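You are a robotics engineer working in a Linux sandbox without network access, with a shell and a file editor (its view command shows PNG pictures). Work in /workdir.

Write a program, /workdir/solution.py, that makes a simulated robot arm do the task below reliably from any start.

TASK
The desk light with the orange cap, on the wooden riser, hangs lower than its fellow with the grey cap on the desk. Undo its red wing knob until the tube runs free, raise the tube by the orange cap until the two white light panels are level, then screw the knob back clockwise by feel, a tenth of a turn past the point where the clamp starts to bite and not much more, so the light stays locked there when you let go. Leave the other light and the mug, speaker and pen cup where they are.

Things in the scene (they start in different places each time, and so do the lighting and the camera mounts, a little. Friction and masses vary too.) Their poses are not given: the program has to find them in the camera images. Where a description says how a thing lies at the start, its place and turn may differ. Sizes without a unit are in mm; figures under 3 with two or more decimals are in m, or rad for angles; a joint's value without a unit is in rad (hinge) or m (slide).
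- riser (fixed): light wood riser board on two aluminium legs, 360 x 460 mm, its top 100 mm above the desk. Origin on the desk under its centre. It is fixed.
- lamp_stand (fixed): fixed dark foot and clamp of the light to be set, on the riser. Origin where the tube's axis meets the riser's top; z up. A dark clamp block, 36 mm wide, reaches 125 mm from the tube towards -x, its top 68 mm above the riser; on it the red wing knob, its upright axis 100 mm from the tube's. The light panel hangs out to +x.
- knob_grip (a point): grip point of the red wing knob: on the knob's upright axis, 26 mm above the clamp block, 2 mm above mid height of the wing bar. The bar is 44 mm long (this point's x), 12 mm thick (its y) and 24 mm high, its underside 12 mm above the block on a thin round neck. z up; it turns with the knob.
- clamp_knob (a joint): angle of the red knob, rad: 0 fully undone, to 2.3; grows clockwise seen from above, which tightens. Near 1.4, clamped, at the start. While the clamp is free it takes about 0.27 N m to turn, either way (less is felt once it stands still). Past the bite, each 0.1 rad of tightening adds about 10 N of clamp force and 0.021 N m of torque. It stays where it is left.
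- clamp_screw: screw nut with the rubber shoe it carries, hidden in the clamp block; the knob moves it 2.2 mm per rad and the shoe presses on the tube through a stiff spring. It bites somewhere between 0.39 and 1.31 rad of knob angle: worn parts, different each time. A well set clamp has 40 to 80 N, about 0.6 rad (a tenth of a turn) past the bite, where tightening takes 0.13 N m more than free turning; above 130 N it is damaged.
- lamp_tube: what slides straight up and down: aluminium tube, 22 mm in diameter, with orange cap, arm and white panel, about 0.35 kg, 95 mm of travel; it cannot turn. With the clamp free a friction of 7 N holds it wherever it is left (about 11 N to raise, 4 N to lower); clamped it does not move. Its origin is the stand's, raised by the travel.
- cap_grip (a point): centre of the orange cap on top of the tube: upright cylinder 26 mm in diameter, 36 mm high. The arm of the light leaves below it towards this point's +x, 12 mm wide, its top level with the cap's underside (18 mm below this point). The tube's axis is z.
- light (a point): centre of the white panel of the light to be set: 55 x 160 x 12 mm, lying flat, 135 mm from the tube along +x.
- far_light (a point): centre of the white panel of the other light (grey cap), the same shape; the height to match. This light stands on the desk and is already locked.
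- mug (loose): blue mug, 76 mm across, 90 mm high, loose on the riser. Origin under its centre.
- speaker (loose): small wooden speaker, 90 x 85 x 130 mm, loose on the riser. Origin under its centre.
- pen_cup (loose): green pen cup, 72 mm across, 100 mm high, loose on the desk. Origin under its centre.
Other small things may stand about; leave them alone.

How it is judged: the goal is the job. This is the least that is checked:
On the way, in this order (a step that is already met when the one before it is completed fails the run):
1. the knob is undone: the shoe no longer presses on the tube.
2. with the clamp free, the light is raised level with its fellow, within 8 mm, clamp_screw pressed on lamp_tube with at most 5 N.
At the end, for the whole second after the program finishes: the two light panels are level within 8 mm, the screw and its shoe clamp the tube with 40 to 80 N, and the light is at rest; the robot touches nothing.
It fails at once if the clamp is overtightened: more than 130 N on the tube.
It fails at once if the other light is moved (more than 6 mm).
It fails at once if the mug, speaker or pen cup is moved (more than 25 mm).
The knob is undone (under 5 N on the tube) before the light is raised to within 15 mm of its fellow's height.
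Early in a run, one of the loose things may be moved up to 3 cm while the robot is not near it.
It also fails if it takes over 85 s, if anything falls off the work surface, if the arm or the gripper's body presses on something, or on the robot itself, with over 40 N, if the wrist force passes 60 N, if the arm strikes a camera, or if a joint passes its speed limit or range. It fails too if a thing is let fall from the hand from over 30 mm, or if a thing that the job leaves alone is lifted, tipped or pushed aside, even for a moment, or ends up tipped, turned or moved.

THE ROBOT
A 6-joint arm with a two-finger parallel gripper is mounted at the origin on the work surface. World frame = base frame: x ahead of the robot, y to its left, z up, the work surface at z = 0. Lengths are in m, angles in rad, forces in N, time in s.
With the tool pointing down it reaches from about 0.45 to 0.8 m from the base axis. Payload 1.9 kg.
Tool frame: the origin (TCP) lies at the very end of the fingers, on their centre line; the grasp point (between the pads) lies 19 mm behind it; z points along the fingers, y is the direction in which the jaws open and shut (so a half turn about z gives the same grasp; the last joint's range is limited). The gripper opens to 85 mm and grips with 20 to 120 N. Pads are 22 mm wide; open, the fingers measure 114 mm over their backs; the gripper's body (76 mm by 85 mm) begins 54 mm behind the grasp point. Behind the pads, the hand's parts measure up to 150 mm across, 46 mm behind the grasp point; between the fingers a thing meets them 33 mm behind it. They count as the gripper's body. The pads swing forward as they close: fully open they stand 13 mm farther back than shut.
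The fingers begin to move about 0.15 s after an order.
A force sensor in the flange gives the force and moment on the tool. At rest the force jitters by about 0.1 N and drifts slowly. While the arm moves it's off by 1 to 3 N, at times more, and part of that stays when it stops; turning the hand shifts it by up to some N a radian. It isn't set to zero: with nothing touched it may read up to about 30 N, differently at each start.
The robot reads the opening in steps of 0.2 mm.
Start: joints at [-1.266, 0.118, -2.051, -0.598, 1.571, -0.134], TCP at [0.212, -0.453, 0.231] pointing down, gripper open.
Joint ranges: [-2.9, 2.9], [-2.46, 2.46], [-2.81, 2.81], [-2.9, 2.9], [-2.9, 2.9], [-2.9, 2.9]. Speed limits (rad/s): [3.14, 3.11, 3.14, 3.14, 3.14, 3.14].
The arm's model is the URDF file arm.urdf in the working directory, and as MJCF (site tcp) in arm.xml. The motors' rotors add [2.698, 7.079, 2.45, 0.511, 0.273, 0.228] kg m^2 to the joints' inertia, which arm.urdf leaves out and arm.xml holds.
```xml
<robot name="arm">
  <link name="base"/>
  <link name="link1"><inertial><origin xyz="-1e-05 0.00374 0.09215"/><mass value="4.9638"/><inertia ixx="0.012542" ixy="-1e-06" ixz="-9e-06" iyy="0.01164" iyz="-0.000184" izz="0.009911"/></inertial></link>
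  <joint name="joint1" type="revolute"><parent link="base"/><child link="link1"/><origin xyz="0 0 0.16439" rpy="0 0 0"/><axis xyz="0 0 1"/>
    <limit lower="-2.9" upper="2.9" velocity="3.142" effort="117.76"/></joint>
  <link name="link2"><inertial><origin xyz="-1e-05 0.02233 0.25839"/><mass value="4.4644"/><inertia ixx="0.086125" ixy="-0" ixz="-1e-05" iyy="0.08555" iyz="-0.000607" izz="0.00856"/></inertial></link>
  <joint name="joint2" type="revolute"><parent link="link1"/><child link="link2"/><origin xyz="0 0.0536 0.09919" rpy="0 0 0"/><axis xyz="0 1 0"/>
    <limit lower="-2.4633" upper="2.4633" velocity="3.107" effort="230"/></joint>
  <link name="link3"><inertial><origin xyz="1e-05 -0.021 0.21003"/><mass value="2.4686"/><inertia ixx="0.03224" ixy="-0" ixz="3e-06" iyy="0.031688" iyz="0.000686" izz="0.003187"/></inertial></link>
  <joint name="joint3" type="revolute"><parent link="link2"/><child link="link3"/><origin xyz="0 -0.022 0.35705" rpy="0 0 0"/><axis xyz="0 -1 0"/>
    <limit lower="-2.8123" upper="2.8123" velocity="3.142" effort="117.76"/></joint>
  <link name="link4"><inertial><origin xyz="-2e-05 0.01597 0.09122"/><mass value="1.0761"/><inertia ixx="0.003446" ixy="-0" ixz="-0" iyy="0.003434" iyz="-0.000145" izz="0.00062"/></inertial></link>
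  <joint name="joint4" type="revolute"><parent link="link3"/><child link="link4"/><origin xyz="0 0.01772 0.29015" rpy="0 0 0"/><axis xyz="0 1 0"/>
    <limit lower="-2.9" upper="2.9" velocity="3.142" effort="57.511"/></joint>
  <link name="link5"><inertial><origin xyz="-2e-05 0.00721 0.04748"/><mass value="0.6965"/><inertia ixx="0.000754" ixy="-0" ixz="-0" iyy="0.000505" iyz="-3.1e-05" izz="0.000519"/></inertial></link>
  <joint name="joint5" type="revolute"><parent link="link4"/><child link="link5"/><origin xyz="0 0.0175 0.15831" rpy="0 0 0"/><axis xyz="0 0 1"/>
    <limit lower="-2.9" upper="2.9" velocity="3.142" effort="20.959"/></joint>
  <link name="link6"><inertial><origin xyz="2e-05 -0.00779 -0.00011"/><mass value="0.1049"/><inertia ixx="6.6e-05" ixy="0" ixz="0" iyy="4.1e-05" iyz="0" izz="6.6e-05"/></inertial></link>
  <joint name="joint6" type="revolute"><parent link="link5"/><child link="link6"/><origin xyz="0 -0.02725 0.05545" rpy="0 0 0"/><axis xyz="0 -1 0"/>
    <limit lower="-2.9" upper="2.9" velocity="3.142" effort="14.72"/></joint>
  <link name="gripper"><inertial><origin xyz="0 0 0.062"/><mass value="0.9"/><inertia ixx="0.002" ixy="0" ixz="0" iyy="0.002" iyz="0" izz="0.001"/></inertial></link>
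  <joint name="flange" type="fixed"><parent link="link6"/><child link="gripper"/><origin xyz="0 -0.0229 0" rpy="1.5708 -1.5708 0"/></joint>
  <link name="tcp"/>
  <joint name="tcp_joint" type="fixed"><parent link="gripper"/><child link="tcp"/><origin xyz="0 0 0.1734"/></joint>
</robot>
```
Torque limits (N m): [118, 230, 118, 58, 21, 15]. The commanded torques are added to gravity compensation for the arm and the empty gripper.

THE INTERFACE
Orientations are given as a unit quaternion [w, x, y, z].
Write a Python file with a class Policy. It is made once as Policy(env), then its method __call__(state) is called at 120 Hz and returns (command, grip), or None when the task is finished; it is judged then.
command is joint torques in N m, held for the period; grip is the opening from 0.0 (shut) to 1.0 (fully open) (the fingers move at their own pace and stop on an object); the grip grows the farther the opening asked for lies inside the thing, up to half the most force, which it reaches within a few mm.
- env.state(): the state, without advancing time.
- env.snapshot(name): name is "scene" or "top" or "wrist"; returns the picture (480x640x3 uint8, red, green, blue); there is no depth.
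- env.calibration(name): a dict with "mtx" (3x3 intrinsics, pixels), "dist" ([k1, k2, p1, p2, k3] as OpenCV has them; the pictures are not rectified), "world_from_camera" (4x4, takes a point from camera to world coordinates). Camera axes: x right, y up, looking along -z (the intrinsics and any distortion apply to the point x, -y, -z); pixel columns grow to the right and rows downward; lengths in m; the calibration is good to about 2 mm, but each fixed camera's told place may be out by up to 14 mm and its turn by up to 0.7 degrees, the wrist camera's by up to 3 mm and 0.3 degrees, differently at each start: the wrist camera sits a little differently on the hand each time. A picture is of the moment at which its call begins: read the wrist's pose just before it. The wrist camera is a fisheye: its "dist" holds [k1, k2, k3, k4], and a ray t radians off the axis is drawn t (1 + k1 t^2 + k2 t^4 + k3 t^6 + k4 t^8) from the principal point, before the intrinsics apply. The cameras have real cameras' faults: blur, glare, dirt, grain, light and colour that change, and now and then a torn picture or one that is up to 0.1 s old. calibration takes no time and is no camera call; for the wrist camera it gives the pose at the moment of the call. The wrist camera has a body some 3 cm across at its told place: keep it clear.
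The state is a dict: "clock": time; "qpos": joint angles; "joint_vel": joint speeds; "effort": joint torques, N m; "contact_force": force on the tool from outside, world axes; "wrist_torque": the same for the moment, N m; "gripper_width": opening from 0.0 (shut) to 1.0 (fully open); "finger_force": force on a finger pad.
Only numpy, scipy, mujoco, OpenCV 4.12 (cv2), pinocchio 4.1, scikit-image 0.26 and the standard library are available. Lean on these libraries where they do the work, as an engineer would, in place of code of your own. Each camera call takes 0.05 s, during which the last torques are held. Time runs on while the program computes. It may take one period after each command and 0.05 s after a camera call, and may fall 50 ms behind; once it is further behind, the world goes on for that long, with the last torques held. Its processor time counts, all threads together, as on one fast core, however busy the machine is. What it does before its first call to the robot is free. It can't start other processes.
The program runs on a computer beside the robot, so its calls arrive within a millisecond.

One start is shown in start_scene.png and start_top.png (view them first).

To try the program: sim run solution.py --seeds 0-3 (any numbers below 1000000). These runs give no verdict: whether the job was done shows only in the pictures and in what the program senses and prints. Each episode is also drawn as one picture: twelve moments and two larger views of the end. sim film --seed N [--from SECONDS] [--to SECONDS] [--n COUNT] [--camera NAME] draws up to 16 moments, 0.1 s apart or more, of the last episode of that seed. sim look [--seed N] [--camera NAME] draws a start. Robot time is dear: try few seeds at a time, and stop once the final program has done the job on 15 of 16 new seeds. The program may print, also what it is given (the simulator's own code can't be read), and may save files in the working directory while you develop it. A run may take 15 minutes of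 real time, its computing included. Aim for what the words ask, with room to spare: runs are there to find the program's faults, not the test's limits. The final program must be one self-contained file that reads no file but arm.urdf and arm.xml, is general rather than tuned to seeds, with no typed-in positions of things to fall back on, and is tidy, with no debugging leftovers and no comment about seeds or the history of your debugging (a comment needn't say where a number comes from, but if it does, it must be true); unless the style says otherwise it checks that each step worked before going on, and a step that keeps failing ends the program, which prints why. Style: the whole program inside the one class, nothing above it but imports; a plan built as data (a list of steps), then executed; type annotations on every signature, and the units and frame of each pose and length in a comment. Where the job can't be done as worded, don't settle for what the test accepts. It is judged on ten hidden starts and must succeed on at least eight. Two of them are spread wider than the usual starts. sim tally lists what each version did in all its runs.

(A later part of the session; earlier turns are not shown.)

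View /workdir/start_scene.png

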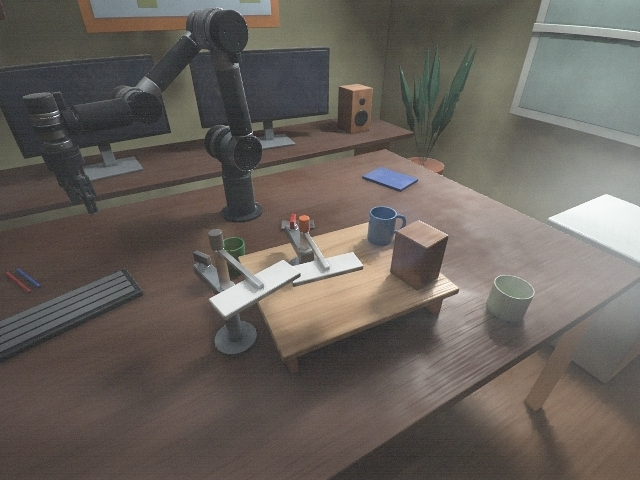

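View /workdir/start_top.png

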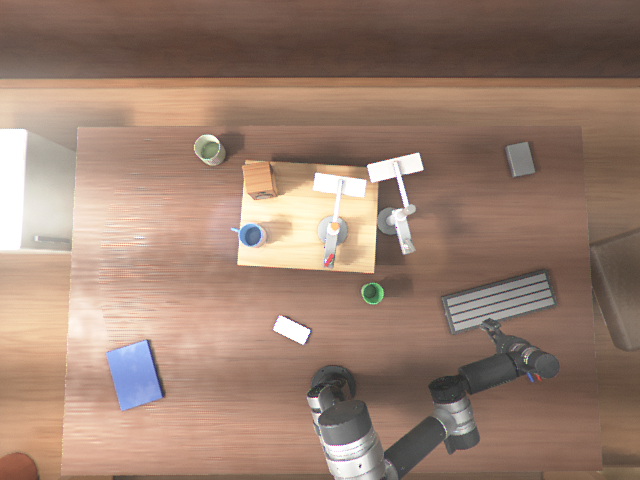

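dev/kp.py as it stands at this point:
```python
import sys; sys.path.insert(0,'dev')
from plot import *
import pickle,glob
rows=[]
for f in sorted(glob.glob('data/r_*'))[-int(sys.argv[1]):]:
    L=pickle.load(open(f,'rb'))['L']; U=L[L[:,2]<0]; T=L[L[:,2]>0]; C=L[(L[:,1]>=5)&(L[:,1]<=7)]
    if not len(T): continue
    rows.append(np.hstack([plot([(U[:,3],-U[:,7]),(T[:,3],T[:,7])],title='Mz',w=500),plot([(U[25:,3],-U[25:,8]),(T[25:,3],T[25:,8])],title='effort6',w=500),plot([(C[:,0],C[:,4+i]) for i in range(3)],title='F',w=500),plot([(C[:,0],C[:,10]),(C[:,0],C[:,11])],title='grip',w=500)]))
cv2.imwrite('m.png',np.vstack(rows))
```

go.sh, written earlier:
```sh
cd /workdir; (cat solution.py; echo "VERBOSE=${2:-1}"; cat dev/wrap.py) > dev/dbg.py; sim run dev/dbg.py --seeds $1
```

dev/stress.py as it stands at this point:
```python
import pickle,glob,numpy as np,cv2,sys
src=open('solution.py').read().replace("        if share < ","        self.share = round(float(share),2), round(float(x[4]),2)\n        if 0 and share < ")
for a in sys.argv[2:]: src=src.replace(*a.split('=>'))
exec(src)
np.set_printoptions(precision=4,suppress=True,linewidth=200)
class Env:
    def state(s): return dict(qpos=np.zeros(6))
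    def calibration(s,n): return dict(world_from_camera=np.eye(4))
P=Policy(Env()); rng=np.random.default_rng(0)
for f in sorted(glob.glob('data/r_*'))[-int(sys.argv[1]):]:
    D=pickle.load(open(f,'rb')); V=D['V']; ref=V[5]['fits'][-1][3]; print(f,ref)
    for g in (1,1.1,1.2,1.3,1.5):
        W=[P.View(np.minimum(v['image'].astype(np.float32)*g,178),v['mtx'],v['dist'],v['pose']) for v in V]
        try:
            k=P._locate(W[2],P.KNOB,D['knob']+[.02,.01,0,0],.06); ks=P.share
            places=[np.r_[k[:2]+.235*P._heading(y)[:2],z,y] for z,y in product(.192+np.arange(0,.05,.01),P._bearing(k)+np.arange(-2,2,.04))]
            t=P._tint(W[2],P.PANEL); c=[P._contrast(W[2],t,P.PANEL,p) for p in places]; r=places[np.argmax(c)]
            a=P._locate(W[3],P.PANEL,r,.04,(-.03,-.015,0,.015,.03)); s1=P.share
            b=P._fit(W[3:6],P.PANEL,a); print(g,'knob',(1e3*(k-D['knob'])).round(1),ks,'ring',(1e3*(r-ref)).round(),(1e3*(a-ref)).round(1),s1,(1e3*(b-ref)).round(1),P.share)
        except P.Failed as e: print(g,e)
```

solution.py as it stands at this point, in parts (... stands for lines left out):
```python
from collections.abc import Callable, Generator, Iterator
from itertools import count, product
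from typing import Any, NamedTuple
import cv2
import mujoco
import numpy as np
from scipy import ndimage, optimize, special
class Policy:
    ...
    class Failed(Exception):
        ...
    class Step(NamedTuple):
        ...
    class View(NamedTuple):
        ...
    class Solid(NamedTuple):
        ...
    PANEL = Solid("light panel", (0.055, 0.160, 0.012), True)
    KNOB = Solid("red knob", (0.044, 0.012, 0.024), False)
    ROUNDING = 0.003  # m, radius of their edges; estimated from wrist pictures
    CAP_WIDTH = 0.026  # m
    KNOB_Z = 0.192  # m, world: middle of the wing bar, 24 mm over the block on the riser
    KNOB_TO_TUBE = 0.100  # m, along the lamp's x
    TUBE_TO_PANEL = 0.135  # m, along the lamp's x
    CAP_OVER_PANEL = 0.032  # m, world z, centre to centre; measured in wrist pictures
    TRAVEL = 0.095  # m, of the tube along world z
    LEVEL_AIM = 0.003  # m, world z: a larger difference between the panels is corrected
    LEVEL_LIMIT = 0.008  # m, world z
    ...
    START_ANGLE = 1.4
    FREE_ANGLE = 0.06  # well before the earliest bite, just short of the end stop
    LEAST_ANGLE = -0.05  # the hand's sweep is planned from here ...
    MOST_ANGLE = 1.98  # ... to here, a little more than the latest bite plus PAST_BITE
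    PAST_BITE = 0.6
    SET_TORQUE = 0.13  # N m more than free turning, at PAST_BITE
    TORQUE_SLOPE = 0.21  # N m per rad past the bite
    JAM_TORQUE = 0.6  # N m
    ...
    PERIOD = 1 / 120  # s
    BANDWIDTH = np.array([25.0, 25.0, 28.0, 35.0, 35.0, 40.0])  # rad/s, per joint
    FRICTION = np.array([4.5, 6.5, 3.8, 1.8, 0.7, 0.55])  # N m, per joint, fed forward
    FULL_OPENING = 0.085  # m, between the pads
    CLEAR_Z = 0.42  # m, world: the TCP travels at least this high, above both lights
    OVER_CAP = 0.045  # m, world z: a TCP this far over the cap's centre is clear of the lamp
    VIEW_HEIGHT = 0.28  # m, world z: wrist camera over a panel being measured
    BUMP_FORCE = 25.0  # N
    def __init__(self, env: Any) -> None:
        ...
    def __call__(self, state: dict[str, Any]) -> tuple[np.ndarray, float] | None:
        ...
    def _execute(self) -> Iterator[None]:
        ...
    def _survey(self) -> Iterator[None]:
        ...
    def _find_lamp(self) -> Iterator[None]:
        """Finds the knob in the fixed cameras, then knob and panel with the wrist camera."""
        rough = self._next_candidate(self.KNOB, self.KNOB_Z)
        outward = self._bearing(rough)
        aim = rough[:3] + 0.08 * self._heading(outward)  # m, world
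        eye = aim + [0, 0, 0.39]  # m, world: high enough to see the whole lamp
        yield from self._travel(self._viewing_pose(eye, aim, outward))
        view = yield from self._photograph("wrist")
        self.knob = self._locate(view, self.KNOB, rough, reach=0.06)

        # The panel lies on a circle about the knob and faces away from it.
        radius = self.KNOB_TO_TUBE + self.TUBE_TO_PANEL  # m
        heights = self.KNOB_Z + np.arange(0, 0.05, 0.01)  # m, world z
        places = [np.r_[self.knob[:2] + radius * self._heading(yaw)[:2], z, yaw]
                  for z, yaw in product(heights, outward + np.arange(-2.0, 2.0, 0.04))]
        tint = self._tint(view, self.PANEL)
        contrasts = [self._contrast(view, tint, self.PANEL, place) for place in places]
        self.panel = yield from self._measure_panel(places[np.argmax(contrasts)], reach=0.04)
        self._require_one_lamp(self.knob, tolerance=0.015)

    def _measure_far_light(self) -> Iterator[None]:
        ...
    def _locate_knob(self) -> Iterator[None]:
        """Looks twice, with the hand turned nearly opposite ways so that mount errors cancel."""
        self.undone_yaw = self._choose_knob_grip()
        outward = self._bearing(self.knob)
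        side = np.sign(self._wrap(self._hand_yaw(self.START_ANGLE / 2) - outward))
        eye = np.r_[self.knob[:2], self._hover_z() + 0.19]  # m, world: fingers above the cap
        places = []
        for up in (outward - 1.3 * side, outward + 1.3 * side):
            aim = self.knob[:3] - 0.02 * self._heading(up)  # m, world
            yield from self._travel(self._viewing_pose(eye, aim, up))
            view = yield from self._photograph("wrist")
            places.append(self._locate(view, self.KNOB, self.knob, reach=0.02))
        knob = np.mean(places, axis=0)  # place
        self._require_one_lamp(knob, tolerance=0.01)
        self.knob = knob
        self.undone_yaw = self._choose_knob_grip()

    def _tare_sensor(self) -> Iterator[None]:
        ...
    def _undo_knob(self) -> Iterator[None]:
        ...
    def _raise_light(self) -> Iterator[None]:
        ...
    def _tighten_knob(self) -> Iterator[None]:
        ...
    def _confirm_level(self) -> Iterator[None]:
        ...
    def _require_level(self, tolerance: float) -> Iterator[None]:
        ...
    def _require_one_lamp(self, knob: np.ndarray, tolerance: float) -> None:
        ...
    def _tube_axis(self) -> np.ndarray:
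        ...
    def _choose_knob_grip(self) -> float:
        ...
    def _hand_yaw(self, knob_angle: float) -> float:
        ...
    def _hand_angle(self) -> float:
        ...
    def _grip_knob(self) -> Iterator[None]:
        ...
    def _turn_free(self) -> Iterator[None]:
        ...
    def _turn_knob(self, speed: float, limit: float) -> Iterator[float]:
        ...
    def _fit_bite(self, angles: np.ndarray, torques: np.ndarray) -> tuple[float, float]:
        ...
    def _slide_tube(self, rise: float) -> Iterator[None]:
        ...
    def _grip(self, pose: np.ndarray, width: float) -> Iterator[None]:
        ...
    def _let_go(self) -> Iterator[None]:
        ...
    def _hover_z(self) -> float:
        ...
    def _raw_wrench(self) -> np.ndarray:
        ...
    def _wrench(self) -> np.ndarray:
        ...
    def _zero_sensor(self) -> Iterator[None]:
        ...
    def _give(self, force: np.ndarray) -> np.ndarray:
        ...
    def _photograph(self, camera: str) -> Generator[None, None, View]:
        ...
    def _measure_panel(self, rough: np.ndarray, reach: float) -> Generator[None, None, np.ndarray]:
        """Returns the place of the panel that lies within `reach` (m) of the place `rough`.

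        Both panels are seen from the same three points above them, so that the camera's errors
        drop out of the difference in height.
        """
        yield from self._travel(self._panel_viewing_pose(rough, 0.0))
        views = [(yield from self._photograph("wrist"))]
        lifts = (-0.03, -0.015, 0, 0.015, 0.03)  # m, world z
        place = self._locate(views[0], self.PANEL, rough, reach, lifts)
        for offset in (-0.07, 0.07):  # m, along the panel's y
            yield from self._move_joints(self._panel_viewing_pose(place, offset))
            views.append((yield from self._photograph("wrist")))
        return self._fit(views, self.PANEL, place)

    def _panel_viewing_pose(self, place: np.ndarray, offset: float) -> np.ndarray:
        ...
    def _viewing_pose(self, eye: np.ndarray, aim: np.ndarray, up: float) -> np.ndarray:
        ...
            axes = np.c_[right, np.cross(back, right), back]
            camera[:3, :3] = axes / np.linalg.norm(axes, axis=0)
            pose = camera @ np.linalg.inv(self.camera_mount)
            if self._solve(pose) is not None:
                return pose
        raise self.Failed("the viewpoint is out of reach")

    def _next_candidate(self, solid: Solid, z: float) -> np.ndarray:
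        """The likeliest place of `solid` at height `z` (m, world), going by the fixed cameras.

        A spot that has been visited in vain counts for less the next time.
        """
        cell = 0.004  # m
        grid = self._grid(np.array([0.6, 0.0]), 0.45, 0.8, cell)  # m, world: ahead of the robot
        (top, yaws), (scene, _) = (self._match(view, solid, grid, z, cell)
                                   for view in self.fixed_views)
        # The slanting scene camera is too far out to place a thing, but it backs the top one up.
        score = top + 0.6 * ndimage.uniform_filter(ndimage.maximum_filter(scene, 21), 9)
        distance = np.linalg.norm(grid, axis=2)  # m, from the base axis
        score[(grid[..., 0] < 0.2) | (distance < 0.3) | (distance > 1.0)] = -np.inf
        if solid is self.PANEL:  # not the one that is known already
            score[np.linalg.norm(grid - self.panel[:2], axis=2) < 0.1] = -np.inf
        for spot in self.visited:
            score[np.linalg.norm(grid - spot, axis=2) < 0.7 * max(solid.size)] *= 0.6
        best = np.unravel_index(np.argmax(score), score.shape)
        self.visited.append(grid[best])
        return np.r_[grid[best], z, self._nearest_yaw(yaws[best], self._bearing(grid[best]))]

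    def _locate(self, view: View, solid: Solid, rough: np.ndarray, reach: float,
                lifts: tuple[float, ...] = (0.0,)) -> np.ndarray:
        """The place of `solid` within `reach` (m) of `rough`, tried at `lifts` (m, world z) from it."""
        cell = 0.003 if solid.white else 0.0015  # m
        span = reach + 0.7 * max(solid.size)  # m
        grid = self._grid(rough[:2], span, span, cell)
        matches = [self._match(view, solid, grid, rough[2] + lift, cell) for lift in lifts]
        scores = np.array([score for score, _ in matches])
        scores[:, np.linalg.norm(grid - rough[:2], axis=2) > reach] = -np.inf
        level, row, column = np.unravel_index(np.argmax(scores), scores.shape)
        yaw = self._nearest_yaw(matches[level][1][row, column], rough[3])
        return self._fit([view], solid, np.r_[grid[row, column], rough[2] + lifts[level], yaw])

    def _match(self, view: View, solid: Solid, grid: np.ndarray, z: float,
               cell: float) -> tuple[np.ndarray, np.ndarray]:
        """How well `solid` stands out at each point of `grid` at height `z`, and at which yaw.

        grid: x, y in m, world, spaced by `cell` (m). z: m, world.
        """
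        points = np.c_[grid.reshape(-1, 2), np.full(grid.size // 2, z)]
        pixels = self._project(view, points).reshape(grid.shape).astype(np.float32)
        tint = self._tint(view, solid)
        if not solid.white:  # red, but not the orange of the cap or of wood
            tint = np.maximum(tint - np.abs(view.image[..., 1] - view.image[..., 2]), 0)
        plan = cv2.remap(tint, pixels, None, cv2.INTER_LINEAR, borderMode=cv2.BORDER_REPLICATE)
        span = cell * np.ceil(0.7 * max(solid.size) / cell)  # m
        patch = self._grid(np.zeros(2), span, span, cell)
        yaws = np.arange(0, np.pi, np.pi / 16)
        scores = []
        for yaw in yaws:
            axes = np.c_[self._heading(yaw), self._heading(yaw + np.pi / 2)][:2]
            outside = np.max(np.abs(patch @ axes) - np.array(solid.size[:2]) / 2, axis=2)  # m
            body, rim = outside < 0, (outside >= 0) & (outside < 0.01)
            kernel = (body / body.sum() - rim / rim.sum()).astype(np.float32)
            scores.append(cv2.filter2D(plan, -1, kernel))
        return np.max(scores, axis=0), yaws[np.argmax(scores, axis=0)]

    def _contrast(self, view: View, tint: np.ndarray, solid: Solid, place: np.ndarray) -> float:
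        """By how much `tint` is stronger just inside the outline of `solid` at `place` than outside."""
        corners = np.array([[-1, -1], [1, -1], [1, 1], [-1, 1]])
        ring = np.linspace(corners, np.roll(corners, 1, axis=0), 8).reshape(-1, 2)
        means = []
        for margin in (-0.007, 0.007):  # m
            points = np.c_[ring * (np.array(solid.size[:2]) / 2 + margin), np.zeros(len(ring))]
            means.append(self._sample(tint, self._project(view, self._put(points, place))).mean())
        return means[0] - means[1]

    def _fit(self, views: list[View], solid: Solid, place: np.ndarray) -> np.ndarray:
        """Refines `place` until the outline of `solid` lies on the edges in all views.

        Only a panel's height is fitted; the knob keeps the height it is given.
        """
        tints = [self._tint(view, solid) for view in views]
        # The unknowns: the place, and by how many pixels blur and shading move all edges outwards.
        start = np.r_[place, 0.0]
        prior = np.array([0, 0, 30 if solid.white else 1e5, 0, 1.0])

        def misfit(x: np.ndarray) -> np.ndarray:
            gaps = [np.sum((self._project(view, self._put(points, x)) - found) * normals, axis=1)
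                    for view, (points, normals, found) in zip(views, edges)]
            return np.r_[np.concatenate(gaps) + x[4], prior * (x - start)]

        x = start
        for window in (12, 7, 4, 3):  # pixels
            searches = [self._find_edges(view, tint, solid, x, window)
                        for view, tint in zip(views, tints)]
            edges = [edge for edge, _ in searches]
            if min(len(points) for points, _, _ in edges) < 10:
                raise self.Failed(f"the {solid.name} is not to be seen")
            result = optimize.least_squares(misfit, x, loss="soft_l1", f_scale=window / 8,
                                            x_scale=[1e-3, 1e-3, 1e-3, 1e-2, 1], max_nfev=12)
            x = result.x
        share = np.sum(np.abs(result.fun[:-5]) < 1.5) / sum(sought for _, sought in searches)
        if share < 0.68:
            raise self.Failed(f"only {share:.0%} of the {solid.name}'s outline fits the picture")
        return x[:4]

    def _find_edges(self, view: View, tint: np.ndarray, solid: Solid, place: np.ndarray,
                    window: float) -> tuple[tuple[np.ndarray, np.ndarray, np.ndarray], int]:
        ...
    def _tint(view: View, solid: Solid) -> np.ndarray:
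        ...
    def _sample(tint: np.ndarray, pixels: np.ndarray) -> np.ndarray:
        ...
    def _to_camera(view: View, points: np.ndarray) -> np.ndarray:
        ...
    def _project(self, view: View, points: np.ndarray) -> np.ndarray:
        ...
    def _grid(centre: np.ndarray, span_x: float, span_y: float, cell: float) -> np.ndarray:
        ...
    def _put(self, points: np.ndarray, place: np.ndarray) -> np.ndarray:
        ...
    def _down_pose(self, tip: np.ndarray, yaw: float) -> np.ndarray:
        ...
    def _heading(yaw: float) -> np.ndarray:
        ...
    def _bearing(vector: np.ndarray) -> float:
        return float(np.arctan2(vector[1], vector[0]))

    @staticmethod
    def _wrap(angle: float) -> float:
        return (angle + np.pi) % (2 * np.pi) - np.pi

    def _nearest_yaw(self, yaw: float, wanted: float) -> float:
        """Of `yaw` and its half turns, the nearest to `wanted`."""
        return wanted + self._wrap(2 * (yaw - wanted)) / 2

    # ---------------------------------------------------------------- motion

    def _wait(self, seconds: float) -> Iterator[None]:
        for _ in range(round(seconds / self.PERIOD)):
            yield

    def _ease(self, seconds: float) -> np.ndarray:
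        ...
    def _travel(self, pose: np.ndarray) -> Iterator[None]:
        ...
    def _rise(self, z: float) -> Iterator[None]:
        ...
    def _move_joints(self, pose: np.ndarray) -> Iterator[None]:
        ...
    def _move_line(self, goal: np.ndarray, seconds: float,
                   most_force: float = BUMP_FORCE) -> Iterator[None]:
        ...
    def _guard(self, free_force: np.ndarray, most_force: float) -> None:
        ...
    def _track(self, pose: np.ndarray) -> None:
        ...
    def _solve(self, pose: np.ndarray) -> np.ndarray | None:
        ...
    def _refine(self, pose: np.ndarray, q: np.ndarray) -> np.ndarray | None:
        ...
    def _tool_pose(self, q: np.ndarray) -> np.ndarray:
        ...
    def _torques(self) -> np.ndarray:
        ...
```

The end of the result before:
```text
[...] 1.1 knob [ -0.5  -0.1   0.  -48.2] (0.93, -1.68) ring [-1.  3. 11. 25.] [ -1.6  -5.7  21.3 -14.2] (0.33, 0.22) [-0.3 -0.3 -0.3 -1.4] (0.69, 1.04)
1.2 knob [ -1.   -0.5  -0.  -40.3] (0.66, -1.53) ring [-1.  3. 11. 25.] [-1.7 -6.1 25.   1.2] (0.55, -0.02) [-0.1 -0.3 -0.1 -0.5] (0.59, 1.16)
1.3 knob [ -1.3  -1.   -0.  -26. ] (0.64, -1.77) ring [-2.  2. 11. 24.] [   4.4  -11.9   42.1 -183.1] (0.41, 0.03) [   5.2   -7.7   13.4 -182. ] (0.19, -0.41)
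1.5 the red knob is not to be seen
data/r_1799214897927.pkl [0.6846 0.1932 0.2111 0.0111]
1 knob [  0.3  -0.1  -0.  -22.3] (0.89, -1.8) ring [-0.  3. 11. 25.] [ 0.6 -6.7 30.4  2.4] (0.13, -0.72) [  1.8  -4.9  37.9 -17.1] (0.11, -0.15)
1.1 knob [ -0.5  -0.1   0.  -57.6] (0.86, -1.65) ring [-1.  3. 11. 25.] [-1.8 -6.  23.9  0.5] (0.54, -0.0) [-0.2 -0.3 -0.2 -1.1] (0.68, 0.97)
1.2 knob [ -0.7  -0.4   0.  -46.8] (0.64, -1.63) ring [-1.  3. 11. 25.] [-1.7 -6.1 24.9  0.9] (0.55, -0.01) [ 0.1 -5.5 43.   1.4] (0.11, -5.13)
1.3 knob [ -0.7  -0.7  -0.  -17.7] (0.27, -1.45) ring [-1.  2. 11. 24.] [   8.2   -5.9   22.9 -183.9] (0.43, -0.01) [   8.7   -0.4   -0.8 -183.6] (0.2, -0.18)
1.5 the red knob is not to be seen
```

```bash
cd /workdir; python - <<'E'
s=open('solution.py').read()
def rep(a,b):
    global s
    assert s.count(a)>=1,a
    s=s.replace(a,b)
def between(a,b,new):
    global s
    i=s.index(a); j=s.index(b,i); s=s[:i]+new+s[j:]
between("    def _next_candidate","    def _fit(self",'''    def _next_candidate(self, solid: Solid, z: float) -> np.ndarray:
        """The likeliest place of `solid` at height `z` (m, world), going by the fixed cameras.

        A spot that has been visited in vain counts for less the next time.
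        """
        cell = 0.004  # m
        grid = self._grid(np.array([0.6, 0.0]), 0.45, 0.8, cell)  # m, world: ahead of the robot
        yaws = np.arange(0, np.pi, np.pi / 16)
        kernels = []
        for yaw in yaws:
            outside = self._footprint(solid, yaw, cell)  # m
            body, rim = outside < 0, (outside >= 0) & (outside < 0.01)
            kernels.append(body / body.sum() - rim / rim.sum())
        plans = [self._plan_view(view, solid, grid, z) for view in self.fixed_views]
        top, scene = (np.array([cv2.filter2D(plan, -1, kernel) for kernel in kernels])
                      for plan in plans)
        # The slanting scene camera is too far out to place a thing, but it backs the top one up.
        backing = ndimage.uniform_filter(ndimage.maximum_filter(scene.max(axis=0), 21), 9)
        score = top.max(axis=0) + 0.6 * backing
        distance = np.linalg.norm(grid, axis=2)  # m, from the base axis
        score[(grid[..., 0] < 0.2) | (distance < 0.3) | (distance > 1.0)] = -np.inf
        if solid is self.PANEL:  # not the one that is known already
            score[np.linalg.norm(grid - self.panel[:2], axis=2) < 0.1] = -np.inf
        for spot in self.visited:
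            score[np.linalg.norm(grid - spot, axis=2) < 0.7 * max(solid.size)] *= 0.6
        row, column = np.unravel_index(np.argmax(score), score.shape)
        spot = grid[row, column]  # m, world
        self.visited.append(spot)
        yaw, outward = yaws[np.argmax(top[:, row, column])], self._bearing(spot)
        return np.r_[spot, z, outward + self._wrap(2 * (yaw - outward)) / 2]

    def _locate(self, view: View, solid: Solid, rough: np.ndarray, reach: float,
                turn: float = 0.25) -> np.ndarray:
        """The place of `solid`, within `reach` (m) and `turn` (rad) of the place `rough`.

        Each place is scored by the flux of the picture's gradient through the outline. The gradient
        is levelled, so that a faint edge against the bright riser counts like a strong one.
        """
        cell = 0.002 if solid.white else 0.001  # m
        span = reach + 0.7 * max(solid.size)  # m
        grid = self._grid(rough[:2], span, span, cell)  # m, world
        too_far = np.linalg.norm(grid - rough[:2], axis=2) > reach
        yaws = rough[3] + np.arange(-turn, turn + 0.01, 0.05 if solid.white else 0.125)
        bodies = [(self._footprint(solid, yaw, cell) < 0).astype(np.float32) for yaw in yaws]
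        lifts = np.linspace(-0.036, 0.036, 7) if solid.white else [0.0]  # m, world z
        best, place = -np.inf, rough
        for lift in lifts:
            slope = np.array(np.gradient(self._plan_view(view, solid, grid, rough[2] + lift)))
            slope /= np.linalg.norm(slope, axis=0) + 6
            inflow = -np.gradient(slope[0], axis=0) - np.gradient(slope[1], axis=1)
            inflow = cv2.GaussianBlur(inflow, (0, 0), 1.0)
            for yaw, body in zip(yaws, bodies):
                score = np.where(too_far, -np.inf, cv2.filter2D(inflow, -1, body))
                if score.max() > best:
                    best = score.max()
                    place = np.r_[grid.reshape(-1, 2)[np.argmax(score)], rough[2] + lift, yaw]
        return place

    def _plan_view(self, view: View, solid: Solid, grid: np.ndarray, z: float) -> np.ndarray:
        """The tint for `solid` at the points `grid` (x, y) at height `z`; both m, world."""
        points = np.c_[grid.reshape(-1, 2), np.full(grid.size // 2, z)]  # m, world
        pixels = self._project(view, points).reshape(grid.shape).astype(np.float32)
        tint = self._tint(view, solid)
        if not solid.white:  # red, but not the orange of the cap or of wood
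            tint = np.maximum(tint - np.abs(view.image[..., 1] - view.image[..., 2]), 0)
        return cv2.remap(tint, pixels, None, cv2.INTER_LINEAR, borderMode=cv2.BORDER_REPLICATE)

    def _footprint(self, solid: Solid, yaw: float, cell: float) -> np.ndarray:
        """How far (m) the points of a grid of `cell` (m) about `solid` lie outside it, from above."""
        span = cell * np.ceil(0.7 * max(solid.size) / cell)  # m
        axes = np.c_[self._heading(yaw), self._heading(yaw + np.pi / 2)][:2]
        local = self._grid(np.zeros(2), span, span, cell) @ axes  # m, solid's frame
        return np.max(np.abs(local) - np.array(solid.size[:2]) / 2, axis=2)

    def _contrast(self, view: View, tint: np.ndarray, place: np.ndarray) -> float:
        """How much of the outline of a panel at `place` is brighter inside than outside, -1 to 1."""
        corners = np.array([[-1, -1], [1, -1], [1, 1], [-1, 1]])
        ring = np.linspace(corners, np.roll(corners, 1, axis=0), 10).reshape(-1, 2)
        samples = []
        for margin in (-0.007, 0.007):  # m, outwards
            points = np.c_[ring * (np.array(self.PANEL.size[:2]) / 2 + margin), np.zeros(len(ring))]
            samples.append(self._sample(tint, self._project(view, self._put(points, place))))
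        return np.mean(np.tanh((samples[0] - samples[1]) / 15))

''')
between("    def _nearest_yaw","    # ---------------------------------------------------------------- motion","")
rep("self._contrast(view, tint, self.PANEL, place)","self._contrast(view, tint, place)")
rep("self.knob = self._locate(view, self.KNOB, rough, reach=0.06)","rough = self._locate(view, self.KNOB, rough, reach=0.06, turn=np.pi / 2)\n        self.knob = self._fit([view], self.KNOB, rough)")
rep("places.append(self._locate(view, self.KNOB, self.knob, reach=0.02))","rough = self._locate(view, self.KNOB, self.knob, reach=0.015)\n            places.append(self._fit([view], self.KNOB, rough))")
rep("""        lifts = (-0.03, -0.015, 0, 0.015, 0.03)  # m, world z
        place = self._locate(views[0], self.PANEL, rough, reach, lifts)
""","""        place = self._locate(views[0], self.PANEL, rough, reach)
""")
rep("places[np.argmax(contrasts)], reach=0.04","places[np.argmax(contrasts)], reach=0.025")
rep("for window in (12, 7, 4, 3)","for window in (8, 6, 4, 3)")
open('solution.py','w').write(s)
s=open('dev/stress.py').read()
rep("k=P._locate(W[2],P.KNOB,D['knob']+[.02,.01,0,0],.06);","k=P._fit([W[2]],P.KNOB,P._locate(W[2],P.KNOB,D['knob']+[.02,.01,0,0.3],.06,np.pi/2));")
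rep("t,P.PANEL,p)","t,p)")
rep("a=P._locate(W[3],P.PANEL,r,.04,(-.03,-.015,0,.015,.03)); s1=P.share","t0=time.time(); a=P._locate(W[3],P.PANEL,r,.025); s1=round(time.time()-t0,2)")
rep("import pickle","import time,pickle")
rep("ref=V[5]['fits'][-1][3]","ref=[x for x in V[5]['fits'] if x[1]==3][-1][3]")
open('dev/stress.py','w').write(s)
E
python dev/stress.py 4;  python dev/stress.py 3 'axis=1) > 2) =>axis=1) > 1) '
```

```text
data/r_1799214652362.pkl [ 0.5704 -0.0044  0.2068 -0.7787]
1 knob [-0.2 -1.3 -0.  -2.4] (1.0, -0.39) ring [-1. -4. -5. -8.] [ 0.1  1.  -4.8 -8.2] 0.13 [-0.  -0.   0.1  0. ] (0.95, -0.99)
1.1 knob [ -0.3  -1.2   0.  -13.3] (1.0, -0.3) ring [-1. -4. -5. -8.] [ 0.  -0.9 -4.8 -7.9] 0.12 [-0.   0.   0.   0.3] (0.95, -0.96)
1.2 knob [-0.2 -1.3 -0.  -7.8] (0.98, -0.31) ring [-1. -4. -5. -8.] [ 0.1 -1.   7.2 -8.2] 0.13 [-0.   0.1 -0.2 -0. ] (0.95, -0.58)
1.3 knob [ 0.  -1.5 -0.   4.7] (0.95, -0.08) ring [-1. -4. -5. -9.] [ 0.2  0.8  7.2 -8.6] 0.13 [-0.1  0.  -0.6 -0.9] (0.88, -0.03)
1.5 knob [ 0.1 -1.9 -0.  25. ] (0.84, -0.36) ring [ 6.  2. 15. 30.] [  0.7  -1.1   3.2 -19.7] 0.13 [ 0.1 -0.2 -0.7 -7.5] (0.68, 0.66)
data/r_1799214836353.pkl [0.6311 0.3268 0.2049 0.3142]
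1 knob [ 1.1 -0.6 -0.   5.7] (1.0, -0.55) ring [-1.  2. -3.  5.] [-0.3  0.5 -2.9  5.1] 0.12 [-0.   0.   0.1  0. ] (0.96, -0.64)
1.1 knob [ 1.  -0.6 -0.   5. ] (1.0, -0.48) ring [-1.  2. 17.  5.] [-0.4  0.6  5.1  5.2] 0.12 [ 0.   0.  -0.1 -0.3] (0.96, -0.59)
1.2 knob [  0.8  -0.6  -0.  -11.3] (0.86, -0.44) ring [-2.  2. 17.  5.] [-0.6  0.6  5.1  5.4] 0.13 [ 0.1 -0.  -0.3 -1.4] (0.93, -0.22)
1.3 knob [ 1.2 -1.   0.   4.6] (0.86, -0.65) ring [-1.  1.  7.  4.] [-0.2  0.   7.1  4.4] 0.13 [ 0.2 -0.1 -0.4 -1.3] (0.88, 0.19)
1.5 knob [  1.1  -1.9   0.  -16.7] (0.89, -0.98) ring [-1. -0. 17.  3.] [-0.1 -1.2  5.1  2.9] 0.13 [ 0.2 -0.3 -0.5  1.3] (0.74, 0.89)
data/r_1799214879960.pkl [ 0.5643  0.2557  0.209  -0.2043]
1 knob [  1.   -1.5  -0.  -13.8] (1.0, -0.29) ring [ 3.  3.  3. 16.] [ 0.2  0.   3.  16.5] 0.13 [ 0.   0.  -0.  -0.1] (0.94, -1.37)
1.1 knob [  0.9  -1.4  -0.  -13.5] (1.0, -0.24) ring [ 3.  3.  3. 17.] [ 0.2  0.1  3.  16.6] 0.12 [ 0.   0.   0.2 -0.1] (0.94, -1.37)
1.2 knob [  0.9  -1.1  -0.  -15.2] (1.0, -0.05) ring [ 3.  4.  3. 17.] [ 0.2  0.6  3.  17.3] 0.12 [ 0.2  0.1 -0.   0.5] (0.94, -1.09)
1.3 knob [  0.9  -0.8   0.  -18.6] (0.98, 0.33) ring [ 3.  4. 13. 18.] [ 0.3  1.   1.  17.6] 0.12 [ 0.3  0.  -0.7 -0.4] (0.88, -0.52)
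1.5 the light panel is not to be seen
data/r_1799214897927.pkl [0.6846 0.1932 0.2111 0.0111]
1 knob [ 0.1  0.   0.  -4.1] (0.91, -1.64) ring [-0.  3.  1. 25.] [ 0.6  0.3  0.9 25.1] 0.12 [0.  0.  0.1 0.1] (0.81, 0.49)
1.1 knob [ -0.4  -0.1   0.  -33.2] (0.93, -1.67) ring [-1.  3. 11. 25.] [ 0.2 -1.8 10.9 25.2] 0.12 [-0.  -0.2  0.2 -0.2] (0.64, 0.66)
1.2 knob [ -1.   -0.6  -0.  -30.8] (0.7, -1.56) ring [-1.  3. 11. 25.] [ 1.5  1.6 -1.1 24.8] 0.12 [-0.1 -0.3 -0.2 -0.6] (0.59, 1.14)
1.3 knob [ -1.4  -1.   -0.  -30.7] (0.61, -1.75) ring [-2.  2. 11. 24.] [ 1.2 -0.8 10.9 24.4] 0.12 [-0.  -0.4 -0.3 -1. ] (0.56, 1.44)
1.5 knob [-23.6   2.9   0.   52.7] (0.3, 0.89) ring [-24.   3.  21.  10.] [-1.  -4.3 20.9 10.4] 0.12 [-0.  -0.3 -0.5 -0.4] (0.39, 1.84)
data/r_1799214836353.pkl [0.6311 0.3268 0.2049 0.3142]
1 knob [ 1.1 -0.6 -0.   5.7] (1.0, -0.55) ring [-1.  2. -3.  5.] [-0.3  0.5 -2.9  5.1] 0.12 [ 0.  0.  0. -0.] (0.96, -0.64)
1.1 knob [ 1.  -0.6 -0.   5. ] (1.0, -0.48) ring [-1.  2. 17.  5.] [-0.4  0.6  5.1  5.2] 0.12 [ 0.   0.  -0.  -0.2] (0.96, -0.6)
1.2 knob [  0.8  -0.6  -0.  -11.3] (0.86, -0.44) ring [-2.  2. 17.  5.] [-0.6  0.6  5.1  5.4] 0.13 [ 0.1 -0.  -0.3 -1.5] (0.93, -0.21)
1.3 knob [ 1.2 -1.   0.   4.6] (0.86, -0.65) ring [-1.  1.  7.  4.] [-0.2  0.   7.1  4.4] 0.13 [ 0.2 -0.1 -0.4 -1.3] (0.88, 0.19)
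1.5 knob [  1.1  -1.9   0.  -16.7] (0.89, -0.98) ring [-1. -0. 17.  3.] [-0.1 -1.2  5.1  2.9] 0.12 [ 0.2 -0.4 -0.5  1.4] (0.75, 0.9)
data/r_1799214879960.pkl [ 0.5643  0.2557  0.209  -0.2043]
1 knob [  1.   -1.5  -0.  -13.8] (1.0, -0.29) ring [ 3.  3.  3. 16.] [ 0.2  0.   3.  16.5] 0.12 [-0.   0.  -0.  -0.1] (0.94, -1.36)
1.1 knob [  0.9  -1.4  -0.  -13.5] (1.0, -0.24) ring [ 3.  3.  3. 17.] [ 0.2  0.1  3.  16.6] 0.13 [ 0.   0.   0.1 -0.1] (0.94, -1.36)
1.2 knob [  0.9  -1.1  -0.  -15.2] (1.0, -0.05) ring [ 3.  4.  3. 17.] [ 0.2  0.6  3.  17.3] 0.13 [ 0.2  0.1 -0.   0.5] (0.94, -1.09)
1.3 knob [  0.9  -0.8   0.  -18.6] (0.98, 0.33) ring [ 3.  4. 13. 18.] [ 0.3  1.   1.  17.6] 0.13 [ 0.3  0.  -0.6 -0.4] (0.88, -0.53)
1.5 knob [  1.5  -1.7  -0.  -19.9] (0.75, 0.38) ring [  6.  77. -17. 335.] [ 28.9  74.4  19.  285.2] 0.13 [ 30.   74.5   9.9 291.6] (0.4, 0.65)
data/r_1799214897927.pkl [0.6846 0.1932 0.2111 0.0111]
1 knob [ 0.1  0.   0.  -4.1] (0.91, -1.64) ring [-0.  3.  1. 25.] [ 0.6  0.3  0.9 25.1] 0.13 [-0.  -0.  -0.1  0.7] (0.9, 0.58)
1.1 knob [ -0.4  -0.1   0.  -33.2] (0.93, -1.67) ring [-1.  3. 11. 25.] [ 0.2 -1.8 10.9 25.2] 0.13 [-0.2 -0.2 -0.3 -1.4] (0.69, 1.02)
1.2 knob [ -1.   -0.6  -0.  -30.8] (0.7, -1.56) ring [-1.  3. 11. 25.] [ 1.5  1.6 -1.1 24.8] 0.13 [-0.1 -0.3 -0.2 -0.5] (0.59, 1.16)
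1.3 knob [ -1.3  -1.   -0.  -26.8] (0.64, -1.75) ring [-2.  2. 11. 24.] [ 1.3 -0.9 10.9 24.2] 0.13 [-0.  -0.4 -0.3 -1. ] (0.56, 1.44)
1.5 knob [-23.1   3.    0.   42.3] (0.34, 0.73) ring [-23.   3.  21.  10.] [-0.4 -4.2 20.9 10.1] 0.13 [-0.  -0.3 -0.6 -0.4] (0.39, 1.84)
```

```bash
cd /workdir; sed -i 's/share < 0.68/share < 0.5/; s/turn: float = 0.25/turn: float = 0.3/' solution.py; sed -i 's/share < 0.68/share < 0.5/' dev/go.sh; sed -i 's/cap=s.cap,//' dev/wrap.py; for s in 0 6 66 77 38; do bash dev/go.sh $s; done; python dev/kp.py 5
```

View /workdir/m.png

```text
seed 0: ran (56.76 s, 0.89 s of it while the program computed)
  peaks (forces smoothed over 0.04 s; joint_speed as a share of its limit): {'wrist_N': 15.65, 'joint_speed': 0.7}
  printed:
    t=0.0 photograph the desk
    t=0.7 find the light to be set
       fit red knob 1 [ 0.4494  0.1879  0.192  -0.412 ] (0.89, -1.71)
       fit light panel 3 [0.6846 0.1931 0.2111 0.0106] (0.8, 0.55)
    t=7.0 measure the other light
       fit light panel 3 [ 0.7189 -0.2529  0.2651 -0.3943] (0.97, 0.71)
    the light must rise 54.1 mm, to a height of 0.265 m
    t=11.5 locate the knob
       fit red knob 1 [ 0.451   0.1896  0.192  -0.3805] (1.0, -0.34)
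       fit red knob 1 [ 0.4496  0.1911  0.192  -0.3901] (1.0, -0.54)
    t=17.4 tare the force sensor
    t=22.1 undo the knob
    t=30.1 raise the light
       fit light panel 3 [0.6846 0.1933 0.2649 0.0103] (0.77, 0.47)
    the panel is -0.2 mm from level
    t=40.1 tighten the knob
    clamped 0.62 rad past the bite at 0.94 rad, 0.131 N m more than free turning
    t=50.0 confirm that the lights are level
       fit light panel 3 [0.6846 0.1933 0.2652 0.011 ] (0.77, 0.34)
    the panel is +0.1 mm from level
    done after 55.5 s
seed 0 drawn, picture: /workdir/pics/film_12_0.png
1 run
seed 6: ran (59.84 s, 0.87 s of it while the program computed)
  peaks (forces smoothed over 0.04 s; joint_speed as a share of its limit): {'wrist_N': 12.54, 'joint_speed': 0.7}
  printed:
    t=0.0 photograph the desk
    t=0.7 find the light to be set
       fit red knob 1 [ 0.4312  0.2222  0.192  -0.4833] (1.0, -0.71)
       fit light panel 3 [ 0.6658  0.2079  0.2108 -0.067 ] (0.95, -0.73)
    t=7.7 measure the other light
       fit light panel 3 [ 0.6222 -0.268   0.2472  0.2832] (0.97, -0.35)
    the light must rise 36.5 mm, to a height of 0.247 m
    t=12.7 locate the knob
       fit red knob 1 [ 0.4315  0.223   0.192  -0.4732] (1.0, 0.08)
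       fit red knob 1 [ 0.4327  0.2242  0.192  -0.469 ] (1.0, -0.24)
    t=19.1 tare the force sensor
    t=23.8 undo the knob
    t=31.8 raise the light
       fit light panel 3 [ 0.6659  0.2079  0.2469 -0.0676] (0.95, -0.67)
    the panel is -0.3 mm from level
    t=42.5 tighten the knob
    clamped 0.62 rad past the bite at 0.83 rad, 0.128 N m more than free turning
    t=53.3 confirm that the lights are level
       fit light panel 3 [ 0.6658  0.2079  0.2467 -0.0678] (0.94, -0.49)
    the panel is -0.5 mm from level
    done after 58.5 s
seed 6 drawn, picture: /workdir/pics/film_13_6.png
1 run
seed 66: ran (58.5 s, 0.83 s of it while the program computed)
  peaks (forces smoothed over 0.04 s; joint_speed as a share of its limit): {'wrist_N': 17.62, 'joint_speed': 0.71}
  printed:
    t=0.0 photograph the desk
    t=0.7 find the light to be set
       fit red knob 1 [ 0.4858  0.1961  0.192  -0.9436] (1.0, -0.56)
       fit light panel 3 [ 0.6911  0.0766  0.2077 -0.5252] (0.95, -0.99)
    t=7.8 measure the other light
       fit light panel 3 [ 0.6368 -0.2507  0.2494  0.0259] (0.97, -0.25)
    the light must rise 41.6 mm, to a height of 0.249 m
    t=12.5 locate the knob
       fit red knob 1 [ 0.4887  0.1938  0.192  -0.9362] (1.0, -0.45)
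       fit red knob 1 [ 0.483   0.1942  0.192  -0.9309] (1.0, -0.34)
    t=18.6 tare the force sensor
    t=22.9 undo the knob
    t=30.9 raise the light
       fit light panel 3 [ 0.6911  0.0767  0.2488 -0.5245] (0.95, -1.22)
    the panel is -0.6 mm from level
    t=41.9 tighten the knob
    clamped 0.61 rad past the bite at 0.48 rad, 0.131 N m more than free turning
    t=51.7 confirm that the lights are level
       fit light panel 3 [ 0.691   0.0767  0.2485 -0.5243] (0.94, -1.13)
    the panel is -0.9 mm from level
    done after 57.2 s
seed 66 drawn, picture: /workdir/pics/film_14_66.png
1 run
seed 77: ran (58.77 s, 0.88 s of it while the program computed)
  peaks (forces smoothed over 0.04 s; joint_speed as a share of its limit): {'wrist_N': 12.67, 'joint_speed': 0.7}
  printed:
    t=0.0 photograph the desk
    t=0.7 find the light to be set
       fit red knob 1 [ 0.4187  0.2391  0.192  -0.6657] (1.0, -0.91)
       fit light panel 3 [ 0.6466  0.1798  0.2032 -0.2592] (0.96, -1.14)
    t=7.8 measure the other light
       fit light panel 3 [ 0.6366 -0.2282  0.2415  0.0817] (0.97, -0.08)
    the light must rise 38.4 mm, to a height of 0.242 m
    t=12.6 locate the knob
       fit red knob 1 [ 0.4203  0.2394  0.192  -0.6505] (1.0, -0.45)
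       fit red knob 1 [ 0.4189  0.2386  0.192  -0.6528] (1.0, -0.32)
    t=18.8 tare the force sensor
    t=23.2 undo the knob
    t=31.2 raise the light
       fit light panel 3 [ 0.6465  0.1799  0.2416 -0.261 ] (0.95, -1.39)
    the panel is +0.1 mm from level
    t=41.9 tighten the knob
    clamped 0.63 rad past the bite at 0.64 rad, 0.129 N m more than free turning
    t=52.1 confirm that the lights are level
       fit light panel 3 [ 0.6465  0.1799  0.2415 -0.2614] (0.94, -1.37)
    the panel is -0.0 mm from level
    done after 57.5 s
seed 77 drawn, picture: /workdir/pics/film_15_77.png
1 run
seed 38: ran (56.28 s, 0.95 s of it while the program computed)
  peaks (forces smoothed over 0.04 s; joint_speed as a share of its limit): {'wrist_N': 19.07, 'joint_speed': 0.7}
  printed:
    t=0.0 photograph the desk
    t=0.7 find the light to be set
       fit red knob 1 [ 0.4921  0.0558  0.192  -0.0408] (1.0, -0.4)
       fit light panel 3 [0.7143 0.1366 0.208  0.3481] (0.97, -1.26)
    t=6.9 measure the other light
       fit light panel 3 [ 0.6263 -0.4195  0.2536 -0.3418] (0.96, -0.3)
    the light must rise 45.6 mm, to a height of 0.254 m
    t=11.4 locate the knob
       fit red knob 1 [ 0.4941  0.0556  0.192  -0.0416] (1.0, -0.4)
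       fit red knob 1 [ 0.4928  0.0568  0.192  -0.0433] (1.0, -0.46)
    t=17.2 tare the force sensor
    t=22.2 undo the knob
    t=30.2 raise the light
       fit light panel 3 [0.7142 0.1366 0.2537 0.3481] (0.96, -1.28)
    the panel is +0.2 mm from level
    t=39.8 tighten the knob
    clamped 0.61 rad past the bite at 0.84 rad, 0.130 N m more than free turning
    t=49.2 confirm that the lights are level
       fit light panel 3 [0.7142 0.1366 0.2536 0.3478] (0.95, -1.29)
    the panel is +0.0 mm from level
    done after 55.0 s
seed 38 drawn, picture: /workdir/pics/film_16_38.png
1 run
```

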